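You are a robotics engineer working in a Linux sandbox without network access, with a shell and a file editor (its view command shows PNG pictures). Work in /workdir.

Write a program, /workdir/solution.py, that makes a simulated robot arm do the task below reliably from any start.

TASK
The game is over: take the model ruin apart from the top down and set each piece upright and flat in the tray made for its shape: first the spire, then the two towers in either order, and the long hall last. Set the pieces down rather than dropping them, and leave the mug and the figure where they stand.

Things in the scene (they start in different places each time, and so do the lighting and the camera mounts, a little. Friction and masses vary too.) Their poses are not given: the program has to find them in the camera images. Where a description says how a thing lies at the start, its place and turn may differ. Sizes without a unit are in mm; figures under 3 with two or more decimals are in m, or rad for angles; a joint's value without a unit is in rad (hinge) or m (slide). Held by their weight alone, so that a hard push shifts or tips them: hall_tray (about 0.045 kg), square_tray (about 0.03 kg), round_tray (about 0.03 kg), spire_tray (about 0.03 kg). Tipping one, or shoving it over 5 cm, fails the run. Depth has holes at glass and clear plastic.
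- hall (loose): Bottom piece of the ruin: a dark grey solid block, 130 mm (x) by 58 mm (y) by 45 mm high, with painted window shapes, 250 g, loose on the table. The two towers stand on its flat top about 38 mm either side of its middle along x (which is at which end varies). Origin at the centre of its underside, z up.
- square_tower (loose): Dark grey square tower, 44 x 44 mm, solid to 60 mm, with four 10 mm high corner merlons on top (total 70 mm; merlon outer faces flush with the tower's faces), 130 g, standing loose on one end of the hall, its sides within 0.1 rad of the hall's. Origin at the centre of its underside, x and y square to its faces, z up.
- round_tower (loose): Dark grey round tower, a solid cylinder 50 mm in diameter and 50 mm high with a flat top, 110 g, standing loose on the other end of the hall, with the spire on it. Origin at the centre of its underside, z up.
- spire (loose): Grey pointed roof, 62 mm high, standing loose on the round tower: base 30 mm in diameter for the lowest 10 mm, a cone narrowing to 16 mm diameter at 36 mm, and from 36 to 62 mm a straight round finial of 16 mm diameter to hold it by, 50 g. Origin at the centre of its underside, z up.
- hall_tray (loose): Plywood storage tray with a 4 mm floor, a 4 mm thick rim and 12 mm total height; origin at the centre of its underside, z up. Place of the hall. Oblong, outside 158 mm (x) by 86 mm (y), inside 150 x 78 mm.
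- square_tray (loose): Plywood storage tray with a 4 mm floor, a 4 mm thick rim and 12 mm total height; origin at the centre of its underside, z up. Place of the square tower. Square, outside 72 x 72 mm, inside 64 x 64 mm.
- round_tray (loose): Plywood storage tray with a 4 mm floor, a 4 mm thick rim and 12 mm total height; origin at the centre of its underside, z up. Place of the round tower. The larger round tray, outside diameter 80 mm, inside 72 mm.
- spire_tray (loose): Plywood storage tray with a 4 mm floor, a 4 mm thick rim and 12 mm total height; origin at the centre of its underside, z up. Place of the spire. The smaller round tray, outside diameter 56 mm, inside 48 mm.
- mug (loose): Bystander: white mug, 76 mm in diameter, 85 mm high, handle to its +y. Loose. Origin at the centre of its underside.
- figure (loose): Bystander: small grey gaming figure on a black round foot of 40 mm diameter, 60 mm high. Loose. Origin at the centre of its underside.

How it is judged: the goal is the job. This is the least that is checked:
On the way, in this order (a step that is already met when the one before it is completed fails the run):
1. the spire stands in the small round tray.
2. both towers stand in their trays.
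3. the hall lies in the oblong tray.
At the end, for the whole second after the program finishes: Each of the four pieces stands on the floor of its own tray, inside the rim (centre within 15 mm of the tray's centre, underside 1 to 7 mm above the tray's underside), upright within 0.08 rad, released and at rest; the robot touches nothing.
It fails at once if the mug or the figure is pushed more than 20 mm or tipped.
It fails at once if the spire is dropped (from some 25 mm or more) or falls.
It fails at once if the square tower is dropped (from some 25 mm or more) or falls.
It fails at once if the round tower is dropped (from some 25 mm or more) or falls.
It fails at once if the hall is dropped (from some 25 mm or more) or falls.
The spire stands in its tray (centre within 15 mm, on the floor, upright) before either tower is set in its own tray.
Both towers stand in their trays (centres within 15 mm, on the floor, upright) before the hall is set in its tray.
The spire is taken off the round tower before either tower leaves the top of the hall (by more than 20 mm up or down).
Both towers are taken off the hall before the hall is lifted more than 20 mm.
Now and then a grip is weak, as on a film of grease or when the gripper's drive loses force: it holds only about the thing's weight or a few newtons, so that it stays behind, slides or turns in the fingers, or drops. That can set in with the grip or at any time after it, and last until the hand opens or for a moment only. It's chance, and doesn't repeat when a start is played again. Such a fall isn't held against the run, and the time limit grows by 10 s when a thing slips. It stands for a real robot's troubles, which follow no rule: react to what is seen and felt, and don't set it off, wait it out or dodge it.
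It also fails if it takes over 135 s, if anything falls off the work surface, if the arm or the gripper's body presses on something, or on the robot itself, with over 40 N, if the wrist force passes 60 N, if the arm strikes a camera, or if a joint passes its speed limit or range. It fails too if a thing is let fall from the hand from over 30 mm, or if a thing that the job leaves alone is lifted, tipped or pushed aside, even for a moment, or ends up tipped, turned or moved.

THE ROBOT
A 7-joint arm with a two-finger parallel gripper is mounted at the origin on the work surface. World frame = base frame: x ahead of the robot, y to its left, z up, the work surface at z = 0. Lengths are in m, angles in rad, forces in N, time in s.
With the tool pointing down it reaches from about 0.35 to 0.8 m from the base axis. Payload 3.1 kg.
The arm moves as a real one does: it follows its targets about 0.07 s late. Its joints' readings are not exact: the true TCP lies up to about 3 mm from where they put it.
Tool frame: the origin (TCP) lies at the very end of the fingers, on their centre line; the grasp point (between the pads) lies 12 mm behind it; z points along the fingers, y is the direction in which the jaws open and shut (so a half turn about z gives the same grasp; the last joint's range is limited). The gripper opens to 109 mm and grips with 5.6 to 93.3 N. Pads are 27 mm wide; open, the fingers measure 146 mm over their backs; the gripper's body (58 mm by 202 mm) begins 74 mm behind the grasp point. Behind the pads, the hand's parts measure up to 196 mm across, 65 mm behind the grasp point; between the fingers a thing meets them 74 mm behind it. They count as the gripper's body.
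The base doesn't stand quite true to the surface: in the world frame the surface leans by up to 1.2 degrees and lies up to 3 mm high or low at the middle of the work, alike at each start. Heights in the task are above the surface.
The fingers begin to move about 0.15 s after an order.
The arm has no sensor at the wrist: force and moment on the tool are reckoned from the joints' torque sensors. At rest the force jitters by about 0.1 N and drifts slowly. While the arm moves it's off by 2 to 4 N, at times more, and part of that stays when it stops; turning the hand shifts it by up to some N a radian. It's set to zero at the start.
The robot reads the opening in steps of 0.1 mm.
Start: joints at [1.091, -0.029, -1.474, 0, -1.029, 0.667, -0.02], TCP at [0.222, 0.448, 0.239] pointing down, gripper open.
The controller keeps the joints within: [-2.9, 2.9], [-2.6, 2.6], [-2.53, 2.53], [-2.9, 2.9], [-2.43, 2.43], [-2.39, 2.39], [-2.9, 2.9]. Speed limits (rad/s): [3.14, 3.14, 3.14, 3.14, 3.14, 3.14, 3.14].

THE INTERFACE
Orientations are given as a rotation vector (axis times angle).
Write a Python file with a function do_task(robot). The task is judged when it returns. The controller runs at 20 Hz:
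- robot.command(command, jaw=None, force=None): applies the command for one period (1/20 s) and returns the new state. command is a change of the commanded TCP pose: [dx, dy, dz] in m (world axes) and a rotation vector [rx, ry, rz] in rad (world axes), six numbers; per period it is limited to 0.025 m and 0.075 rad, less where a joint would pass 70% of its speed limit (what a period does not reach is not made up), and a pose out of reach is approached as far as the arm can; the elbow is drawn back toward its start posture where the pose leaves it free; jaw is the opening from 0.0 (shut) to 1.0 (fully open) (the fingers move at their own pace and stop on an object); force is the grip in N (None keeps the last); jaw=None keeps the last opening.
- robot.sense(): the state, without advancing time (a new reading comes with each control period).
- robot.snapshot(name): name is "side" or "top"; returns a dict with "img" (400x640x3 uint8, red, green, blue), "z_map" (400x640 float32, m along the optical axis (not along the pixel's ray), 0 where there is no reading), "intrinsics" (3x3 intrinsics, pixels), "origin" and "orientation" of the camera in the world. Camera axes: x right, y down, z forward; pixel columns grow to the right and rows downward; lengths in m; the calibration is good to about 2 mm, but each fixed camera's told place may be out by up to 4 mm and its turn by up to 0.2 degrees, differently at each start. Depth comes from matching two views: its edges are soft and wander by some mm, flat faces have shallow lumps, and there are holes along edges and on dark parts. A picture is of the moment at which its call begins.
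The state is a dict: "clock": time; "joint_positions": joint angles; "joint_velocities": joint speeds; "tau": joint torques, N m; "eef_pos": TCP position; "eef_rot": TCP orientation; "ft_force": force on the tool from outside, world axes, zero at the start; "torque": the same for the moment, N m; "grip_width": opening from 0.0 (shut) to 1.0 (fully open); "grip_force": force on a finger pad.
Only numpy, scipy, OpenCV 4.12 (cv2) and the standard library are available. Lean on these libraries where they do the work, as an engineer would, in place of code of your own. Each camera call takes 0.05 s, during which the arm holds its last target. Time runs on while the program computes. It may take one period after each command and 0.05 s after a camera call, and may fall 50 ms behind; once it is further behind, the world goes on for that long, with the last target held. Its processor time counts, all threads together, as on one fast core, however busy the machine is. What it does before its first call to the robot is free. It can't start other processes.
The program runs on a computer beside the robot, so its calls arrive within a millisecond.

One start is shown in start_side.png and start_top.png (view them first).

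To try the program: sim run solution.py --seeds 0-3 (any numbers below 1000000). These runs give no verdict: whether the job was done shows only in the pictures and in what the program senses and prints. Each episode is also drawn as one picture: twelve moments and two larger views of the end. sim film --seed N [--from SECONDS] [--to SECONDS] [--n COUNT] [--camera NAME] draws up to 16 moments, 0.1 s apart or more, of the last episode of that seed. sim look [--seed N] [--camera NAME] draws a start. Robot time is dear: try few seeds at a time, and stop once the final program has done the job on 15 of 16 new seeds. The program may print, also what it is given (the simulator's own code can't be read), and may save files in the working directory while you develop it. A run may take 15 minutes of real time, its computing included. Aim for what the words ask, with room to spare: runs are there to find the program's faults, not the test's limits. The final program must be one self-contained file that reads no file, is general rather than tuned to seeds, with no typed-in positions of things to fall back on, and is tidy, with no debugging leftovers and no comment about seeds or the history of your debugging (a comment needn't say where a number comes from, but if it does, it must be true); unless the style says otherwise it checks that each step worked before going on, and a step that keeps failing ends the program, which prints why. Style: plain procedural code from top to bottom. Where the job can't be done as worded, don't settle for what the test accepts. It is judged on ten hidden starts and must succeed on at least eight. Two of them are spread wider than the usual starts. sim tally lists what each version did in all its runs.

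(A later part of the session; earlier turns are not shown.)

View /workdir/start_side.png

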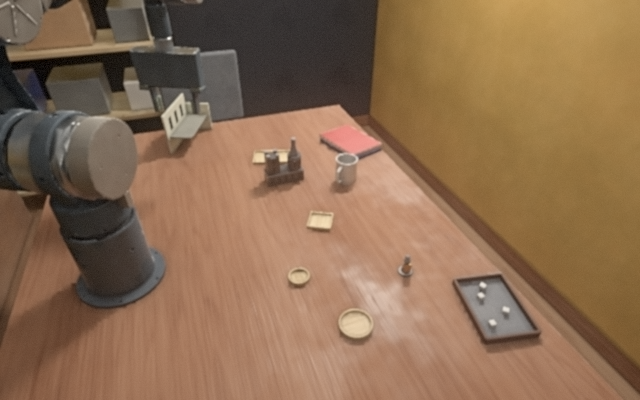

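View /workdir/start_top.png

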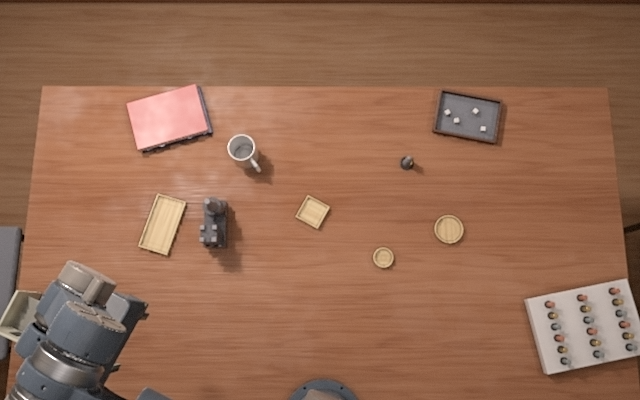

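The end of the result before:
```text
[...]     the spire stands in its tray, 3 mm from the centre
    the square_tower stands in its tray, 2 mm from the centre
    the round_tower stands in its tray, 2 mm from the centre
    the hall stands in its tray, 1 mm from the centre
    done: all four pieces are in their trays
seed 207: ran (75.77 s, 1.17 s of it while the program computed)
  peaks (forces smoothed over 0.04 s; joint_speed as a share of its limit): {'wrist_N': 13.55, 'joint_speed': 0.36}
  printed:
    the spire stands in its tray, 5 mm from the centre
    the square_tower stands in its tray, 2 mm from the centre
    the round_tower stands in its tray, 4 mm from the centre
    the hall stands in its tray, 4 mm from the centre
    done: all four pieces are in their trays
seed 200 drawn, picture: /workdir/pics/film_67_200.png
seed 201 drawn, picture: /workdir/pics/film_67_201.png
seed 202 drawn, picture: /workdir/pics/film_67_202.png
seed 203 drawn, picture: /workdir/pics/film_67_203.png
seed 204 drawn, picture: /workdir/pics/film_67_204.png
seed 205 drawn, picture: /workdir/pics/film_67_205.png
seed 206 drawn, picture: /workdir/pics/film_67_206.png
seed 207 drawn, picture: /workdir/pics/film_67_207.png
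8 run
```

```bash
cd /workdir; sim run solution.py --seeds 208-215 | grep -v "drawn\|printed"; python3 - <<'E'
import cv2,glob,numpy as np
for a in (200,208):
    ims=[cv2.imread(glob.glob('pics/film_*_%d.png'%s)[0]) for s in range(a,a+8)]
    t=[cv2.resize(i[780:1060,80:560],None,fx=2,fy=2,interpolation=cv2.INTER_CUBIC) for i in ims]
    cv2.imwrite('end%d.png'%a,np.vstack([np.hstack(t[k:k+2]) for k in range(0,8,2)]))
E
sim tally
```

View /workdir/end200.png

View /workdir/end208.png

```text
seed 208: ran (79.24 s, 1.19 s of it while the program computed)
  peaks (forces smoothed over 0.04 s; joint_speed as a share of its limit): {'wrist_N': 12.25, 'joint_speed': 0.43}
    the spire stands in its tray, 2 mm from the centre
    the square_tower stands in its tray, 1 mm from the centre
    the round_tower stands in its tray, 0 mm from the centre
    the hall stands in its tray, 2 mm from the centre
    done: all four pieces are in their trays
seed 209: ran (79.01 s, 1.31 s of it while the program computed)
  peaks (forces smoothed over 0.04 s; joint_speed as a share of its limit): {'wrist_N': 13.61, 'joint_speed': 0.38}
    the spire stands in its tray, 1 mm from the centre
    the square_tower stands in its tray, 4 mm from the centre
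    the round_tower stands in its tray, 1 mm from the centre
    the hall stands in its tray, 2 mm from the centre
    done: all four pieces are in their trays
seed 210: ran (80.43 s, 1.18 s of it while the program computed)
  peaks (forces smoothed over 0.04 s; joint_speed as a share of its limit): {'wrist_N': 14.68, 'joint_speed': 0.38}
    the spire stands in its tray, 1 mm from the centre
    the square_tower stands in its tray, 3 mm from the centre
    the round_tower stands in its tray, 2 mm from the centre
    the hall stands in its tray, 4 mm from the centre
    done: all four pieces are in their trays
seed 211: ran (113.25 s, 2.85 s of it while the program computed)
  peaks (forces smoothed over 0.04 s; joint_speed as a share of its limit): {'wrist_N': 14.43, 'joint_speed': 0.37}
    the spire is not known to be in its tray (floor not felt): looking for it
    the spire stands in its tray, 4 mm from the centre
    the square_tower is not known to be in its tray (floor not felt): looking for it
    the square_tower stands in its tray, 1 mm from the centre
    the round_tower stands in its tray, 1 mm from the centre
    the hall stands in its tray, 1 mm from the centre
    done: all four pieces are in their trays
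seed 212: ran (79.56 s, 1.36 s of it while the program computed)
  peaks (forces smoothed over 0.04 s; joint_speed as a share of its limit): {'wrist_N': 9.56, 'joint_speed': 0.43}
    the spire stands in its tray, 2 mm from the centre
    the square_tower stands in its tray, 4 mm from the centre
    the round_tower stands in its tray, 2 mm from the centre
    the hall stands in its tray, 2 mm from the centre
    done: all four pieces are in their trays
seed 213: ran (76.13 s, 1.32 s of it while the program computed)
  peaks (forces smoothed over 0.04 s; joint_speed as a share of its limit): {'wrist_N': 13.37, 'joint_speed': 0.36}
    the spire stands in its tray, 5 mm from the centre
    the square_tower stands in its tray, 2 mm from the centre
    the round_tower stands in its tray, 3 mm from the centre
    the hall stands in its tray, 4 mm from the centre
    done: all four pieces are in their trays
seed 214: ran (75.13 s, 1.52 s of it while the program computed)
  peaks (forces smoothed over 0.04 s; joint_speed as a share of its limit): {'wrist_N': 10.06, 'joint_speed': 0.38}
    the spire stands in its tray, 0 mm from the centre
    the square_tower stands in its tray, 2 mm from the centre
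    the round_tower stands in its tray, 3 mm from the centre
    the hall stands in its tray, 2 mm from the centre
    done: all four pieces are in their trays
seed 215: ran (89.08 s, 2.18 s of it while the program computed)
  peaks (forces smoothed over 0.04 s; joint_speed as a share of its limit): {'wrist_N': 7.36, 'joint_speed': 0.36}
    the spire stands in its tray, 7 mm from the centre
    the square_tower stands in its tray, 1 mm from the centre
    the round_tower stands in its tray, 2 mm from the centre
    the hall is not known to be in its tray (lost on the way): looking for it
    the hall stands in its tray, 2 mm from the centre
    done: all four pieces are in their trays
8 run
version 1, grab.py: 12 runs, on seeds 0-11; peak wrist force 1 N, highest fall 0 mm, largest shift of a thing to be left alone 0 mm
version 2, mv.py: 1 runs, on seeds 0; peak wrist force 6 N, highest fall 0 mm, largest shift of a thing to be left alone 0 mm
version 3, run.py: 2 runs, on seeds 0-1; peak wrist force 13 N, highest fall 0 mm, largest shift of a thing to be left alone 0 mm
version 4, run.py: 6 runs, on seeds 2-7; peak wrist force 15 N, highest fall 0 mm, largest shift of a thing to be left alone 0 mm
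version 5, run.py: 2 runs, on seeds 8-9; peak wrist force 64 N, highest fall 0 mm, largest shift of a thing to be left alone 0 mm
version 6, run.py: 3 runs, on seeds 8,10-11; peak wrist force 24 N, highest fall 34 mm, largest shift of a thing to be left alone 0 mm
version 7, run.py: 4 runs, on seeds 12-15; peak wrist force 15 N, highest fall 65 mm, largest shift of a thing to be left alone 0 mm
version 8, grab.py: 24 runs, on seeds 100-123; peak wrist force 1 N, highest fall 0 mm, largest shift of a thing to be left alone 0 mm
version 9, run.py: 3 runs, on seeds 16-18; peak wrist force 20 N, highest fall 2 mm, largest shift of a thing to be left alone 0 mm
version 10, run.py: 2 runs, on seeds 17-18; peak wrist force 13 N, highest fall 0 mm, largest shift of a thing to be left alone 0 mm
version 11, solution.py as it stands: 16 runs, on seeds 200-215; peak wrist force 15 N, highest fall 13 mm, largest shift of a thing to be left alone 0 mm
```

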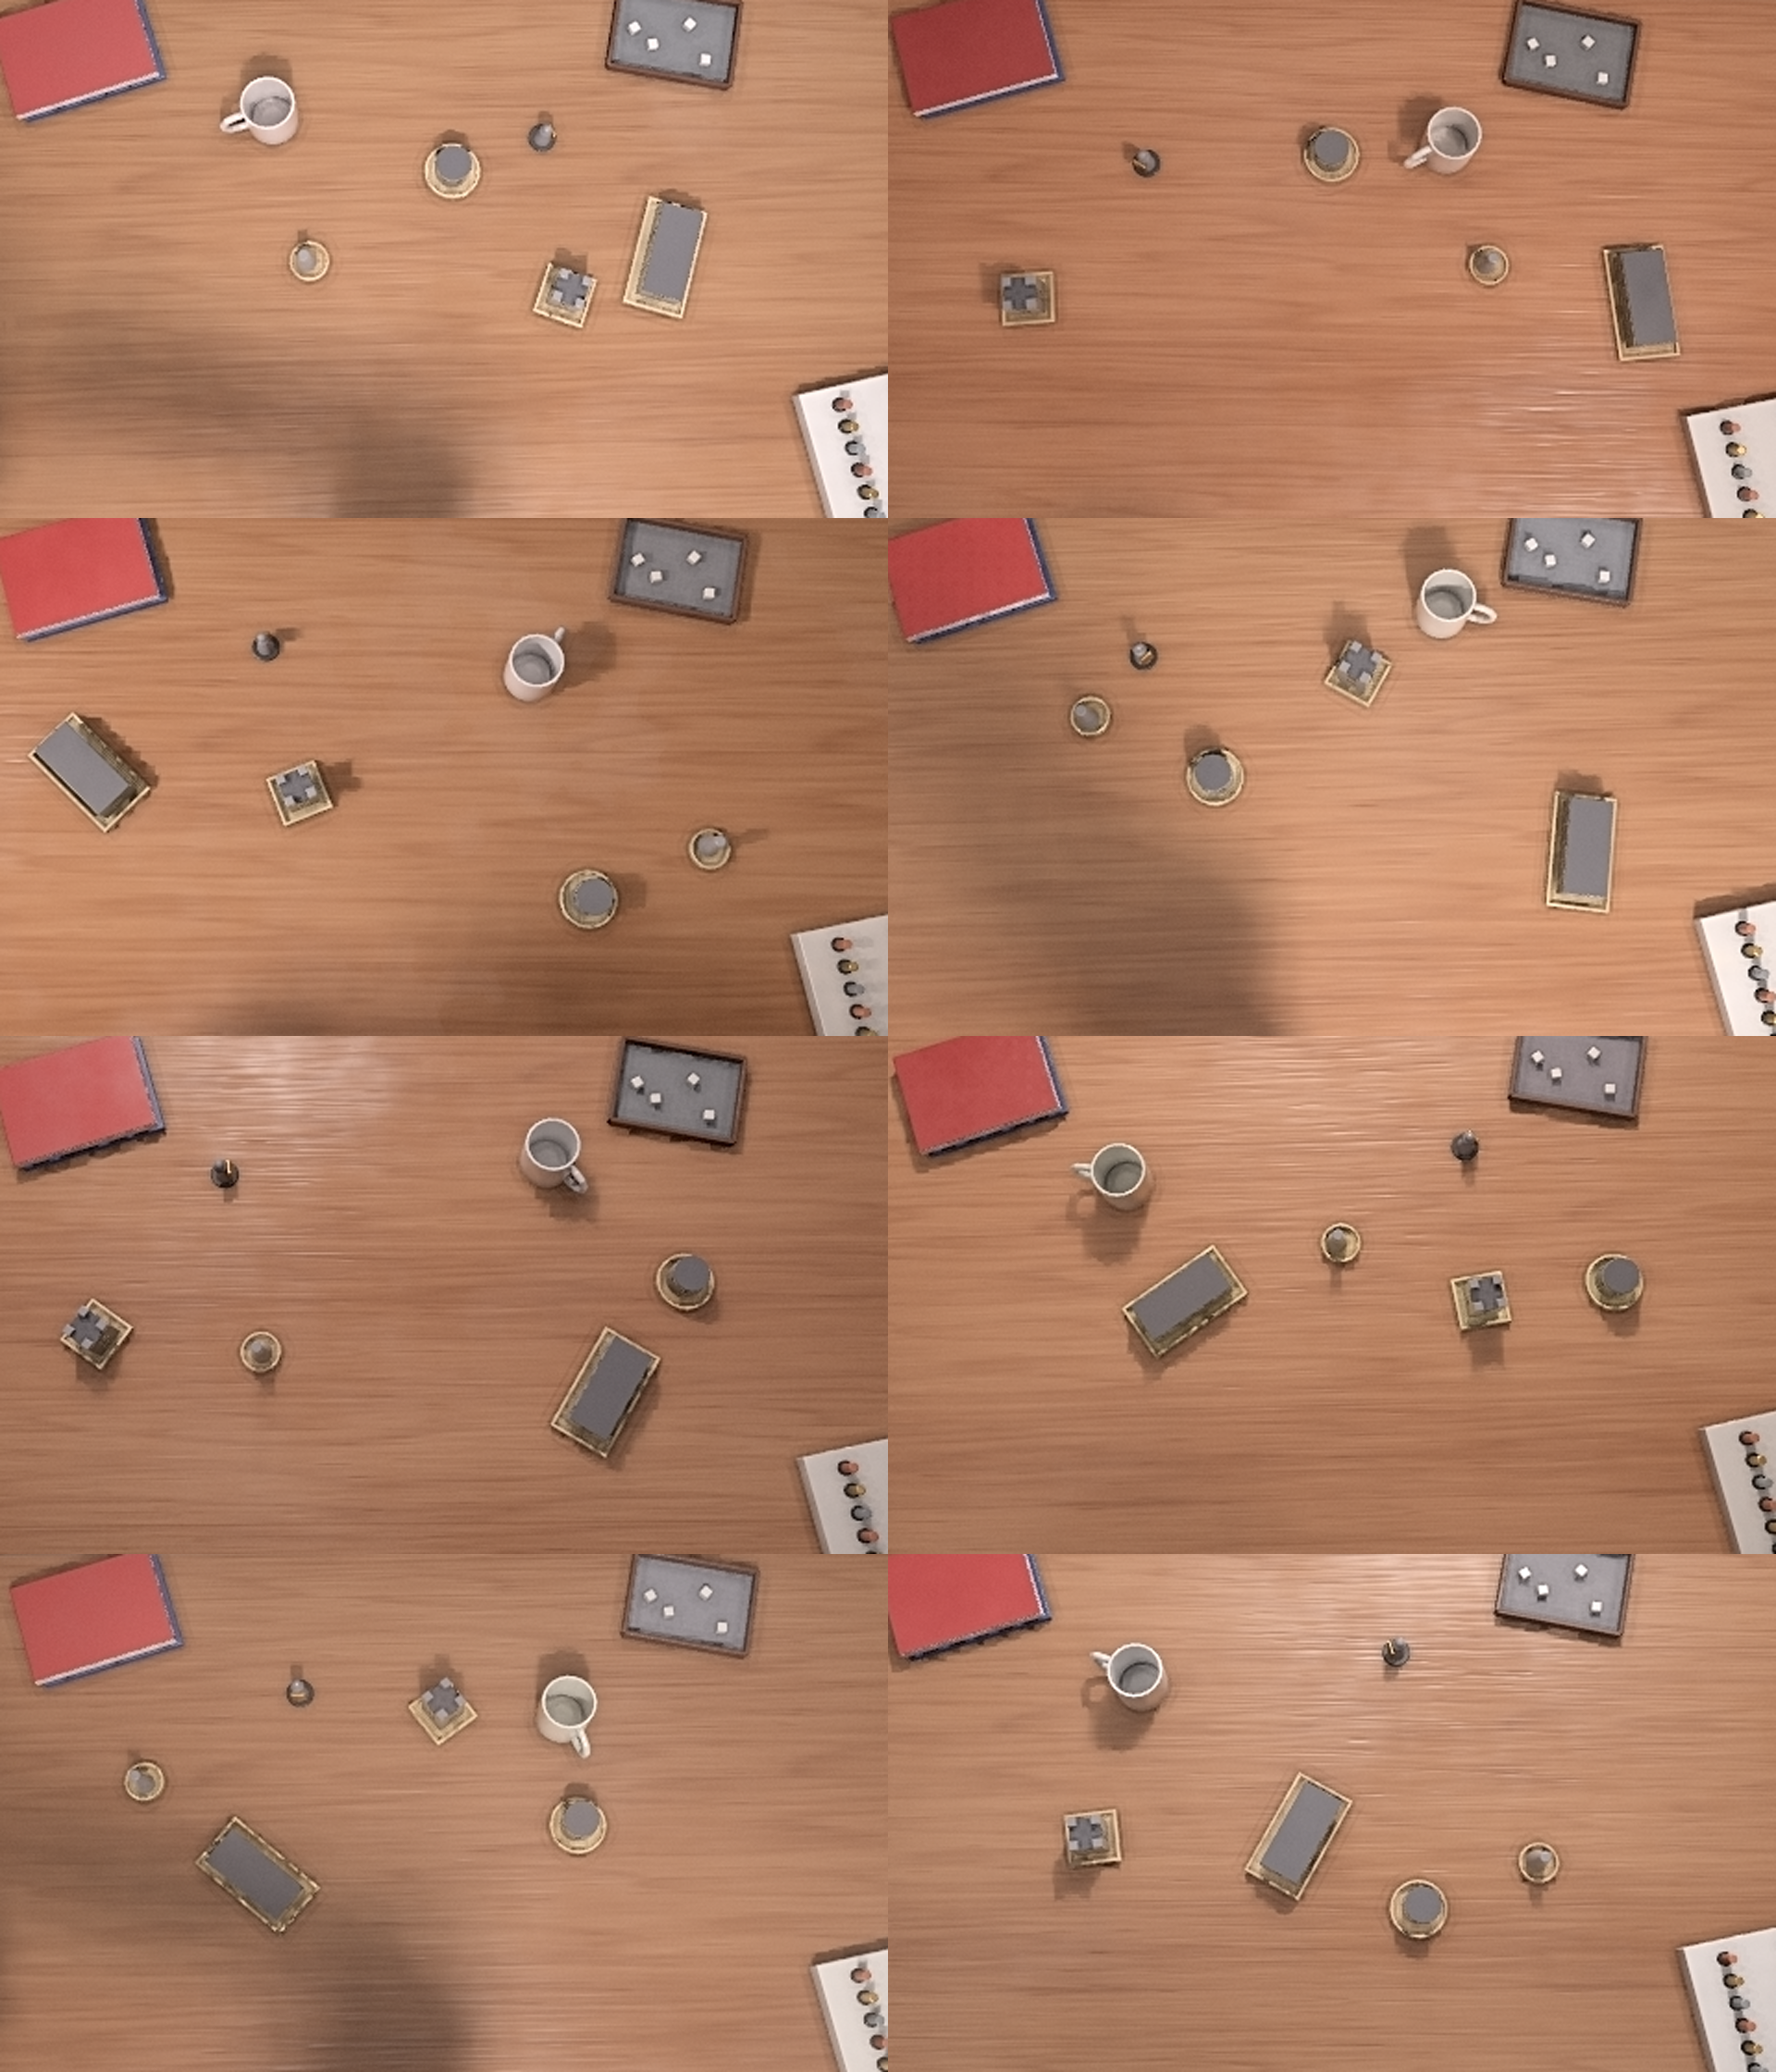

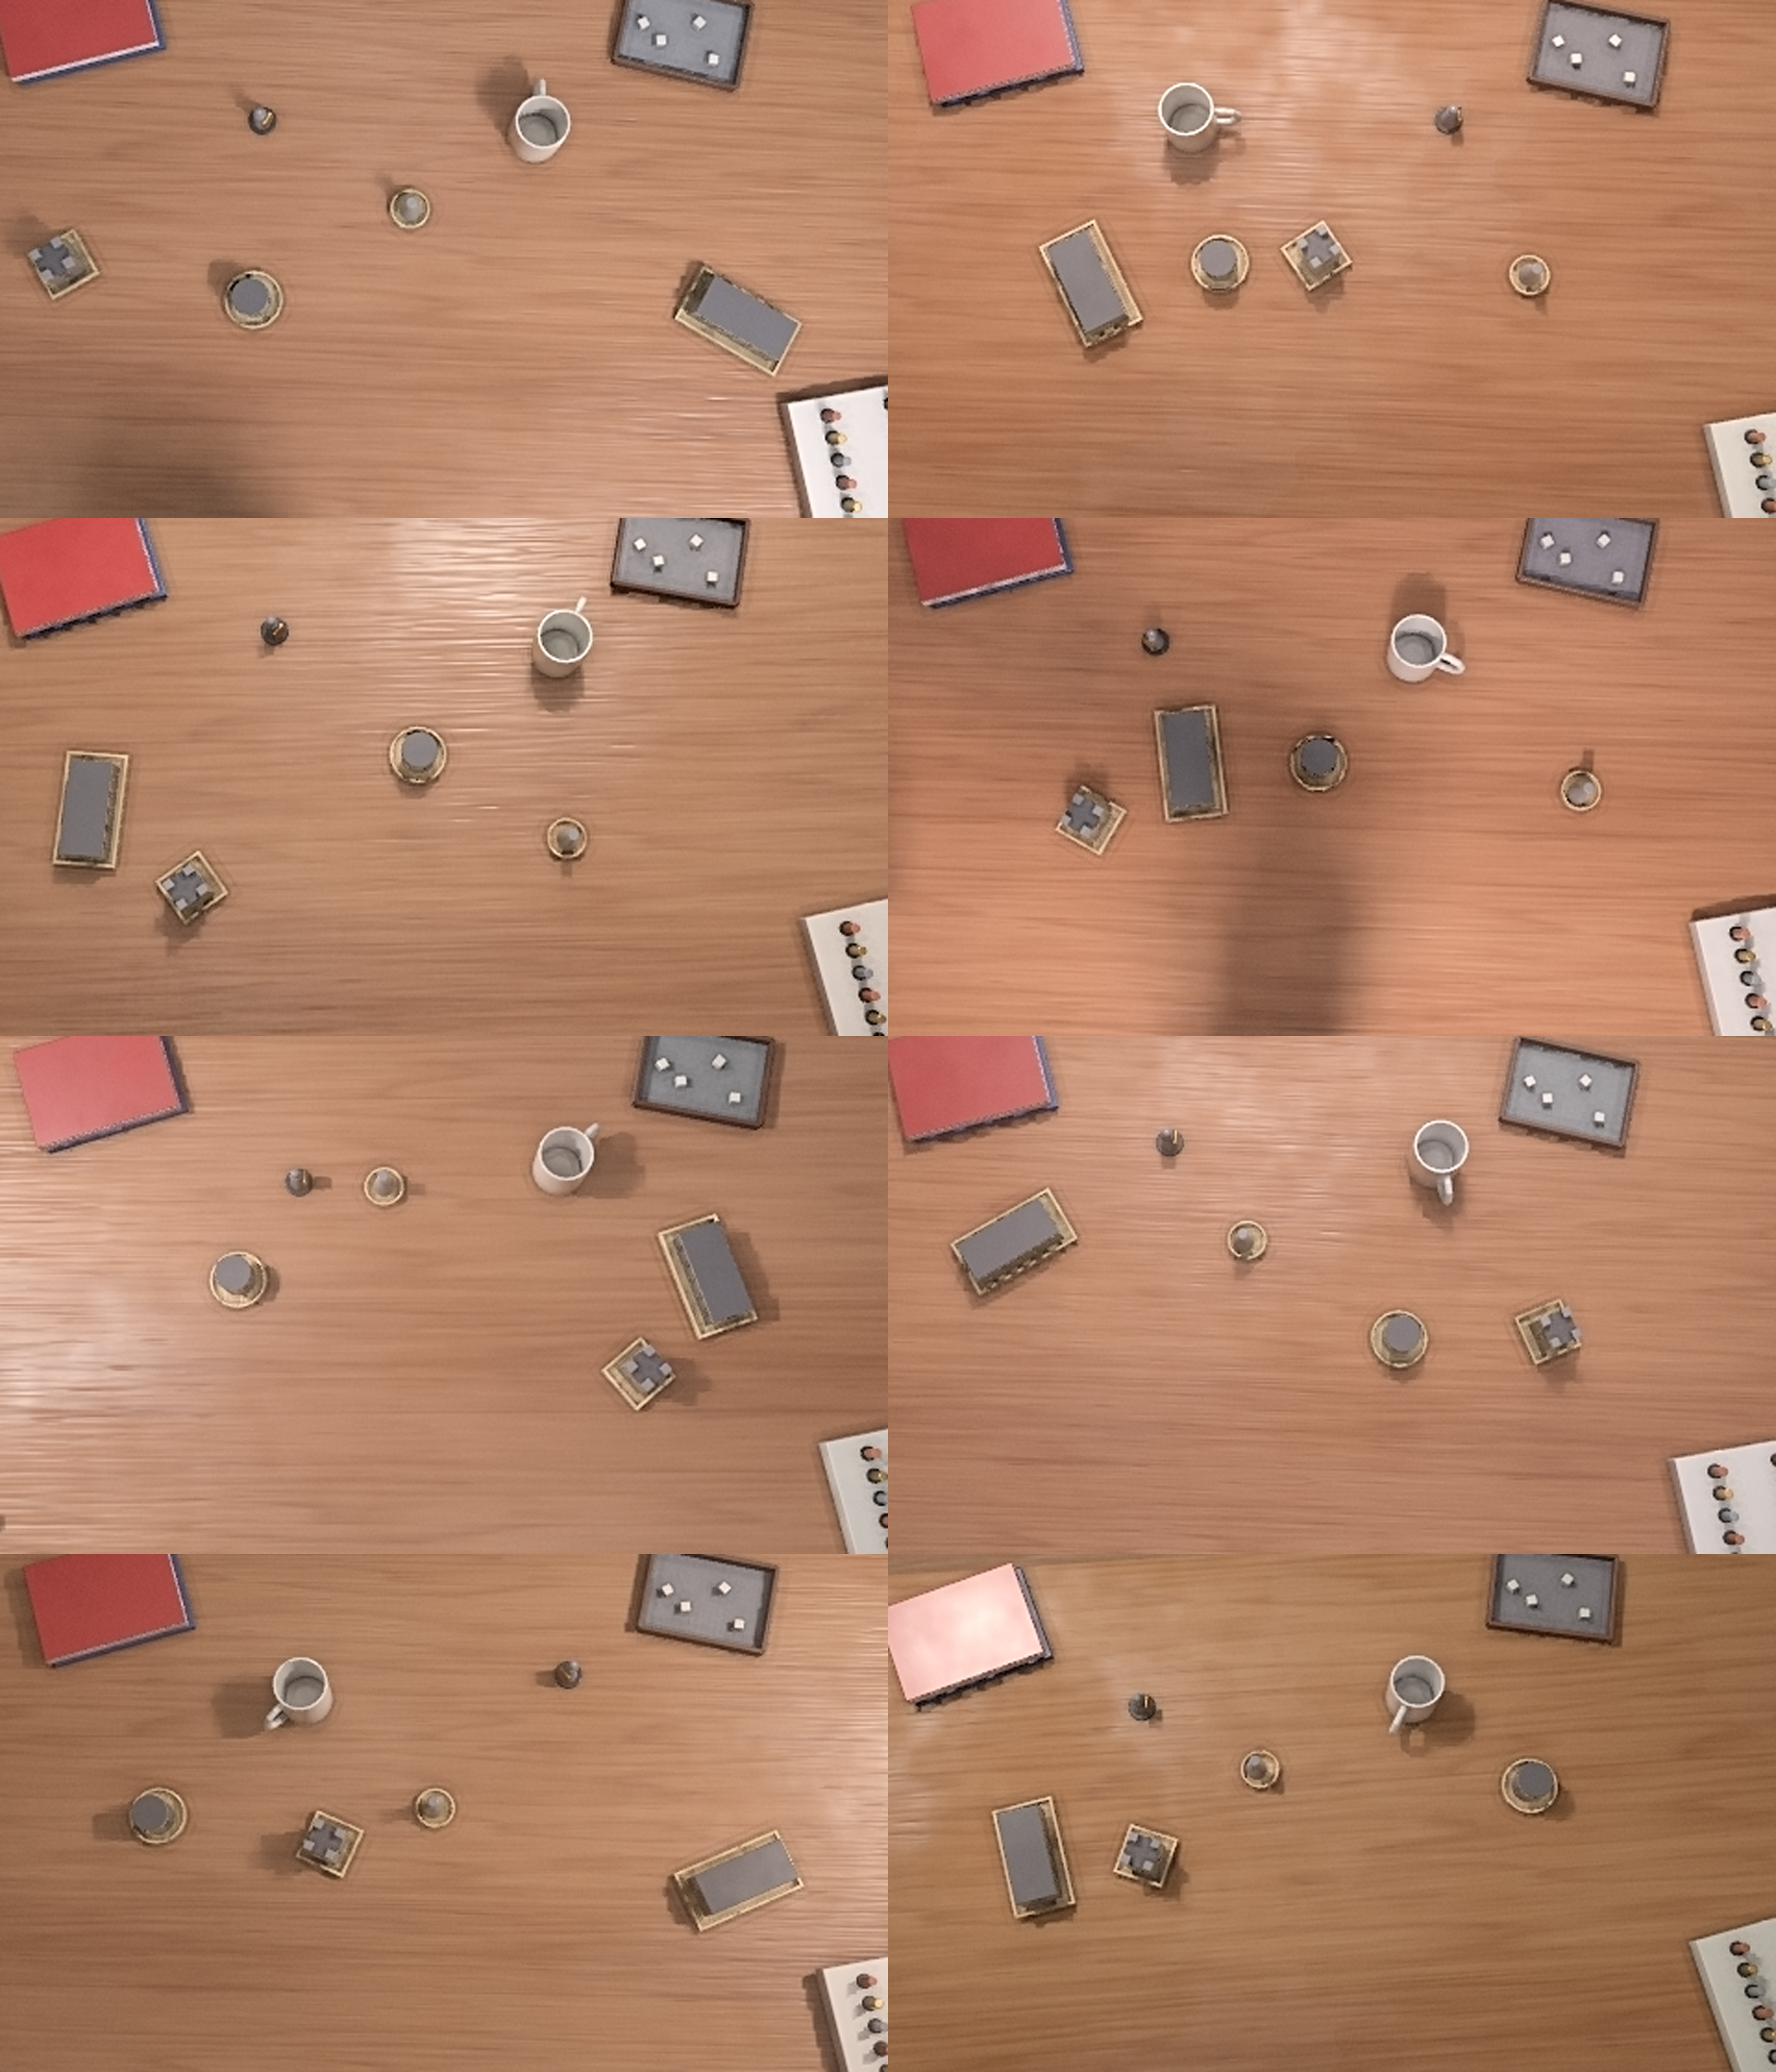

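```bash
cd /workdir; sim film --seed 215 --from 60 --to 72 --n 16; sim film --seed 211 --from 13 --to 58 --n 16; mkdir -p devtools; mv t*.py v.py v2.py p1.py dev.py run.py grab.py mv.py *.txt devtools/; rm -rf data old __pycache__ d.png e.png *_all.png *_r.png; ls; sim tally | tail -1
```

```text
picture: /workdir/pics/part_2_215.png
picture: /workdir/pics/part_3_211.png
devtools
end200.png
end208.png
pics
solution.py
start_side.png
start_top.png
version 11, solution.py as it stands: 16 runs, on seeds 200-215; peak wrist force 15 N, highest fall 13 mm, largest shift of a thing to be left alone 0 mm
```

View /workdir/pics/part_2_215.png

View /workdir/pics/part_3_211.png

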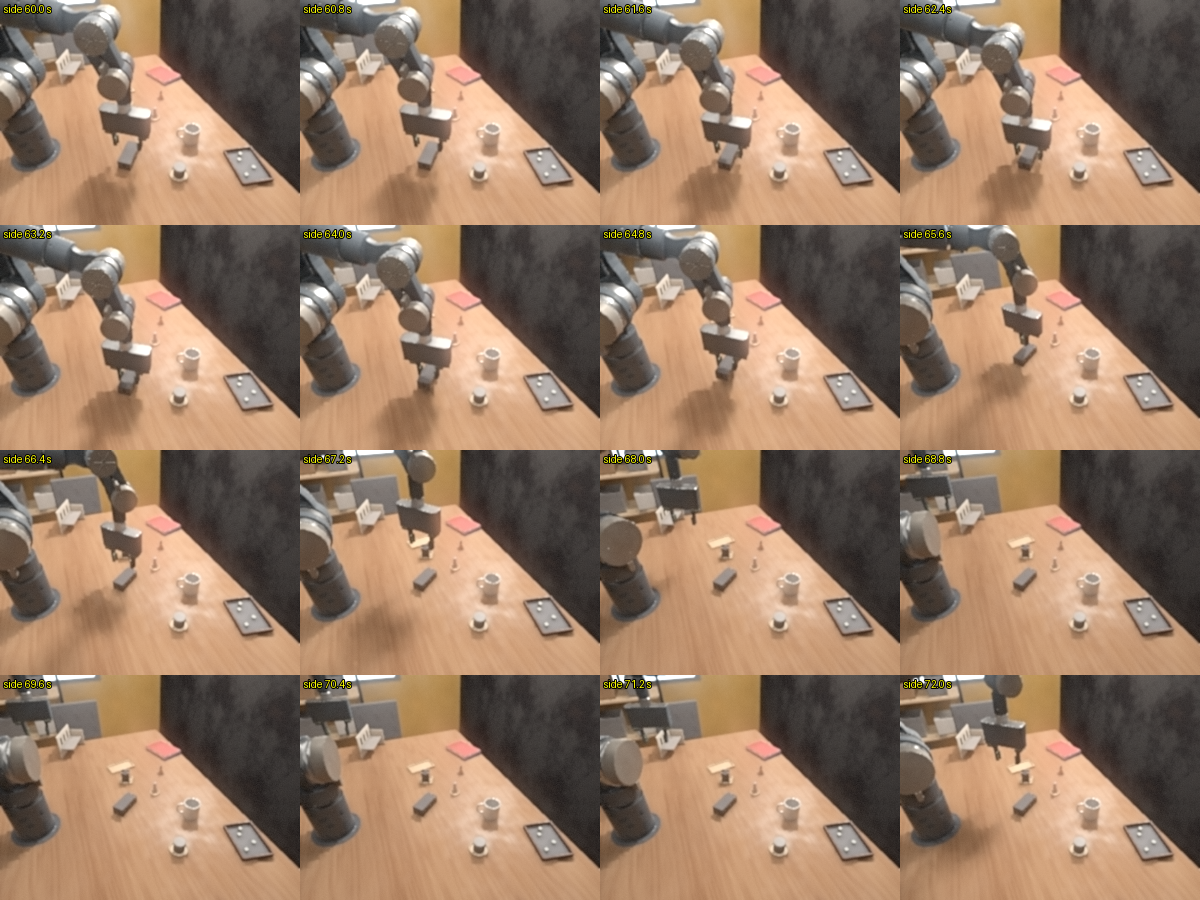

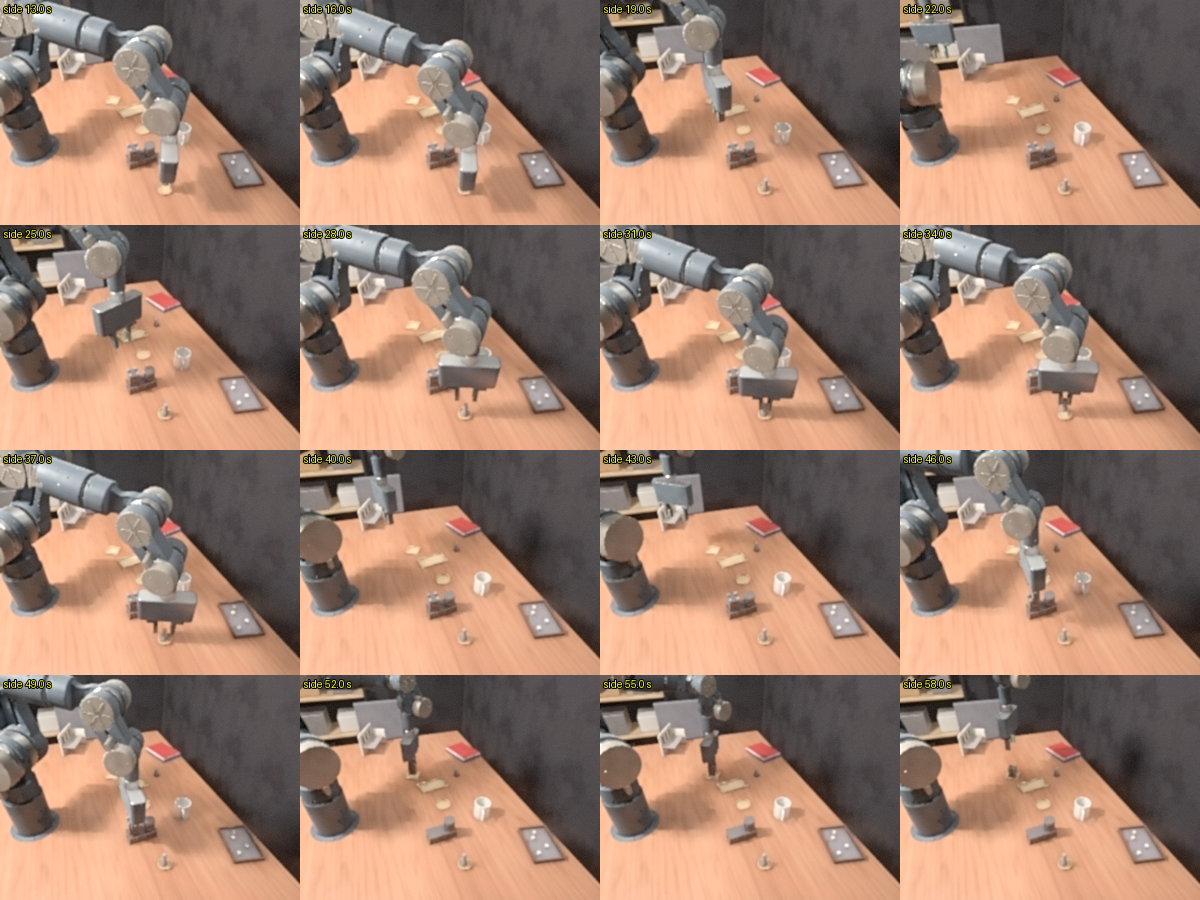

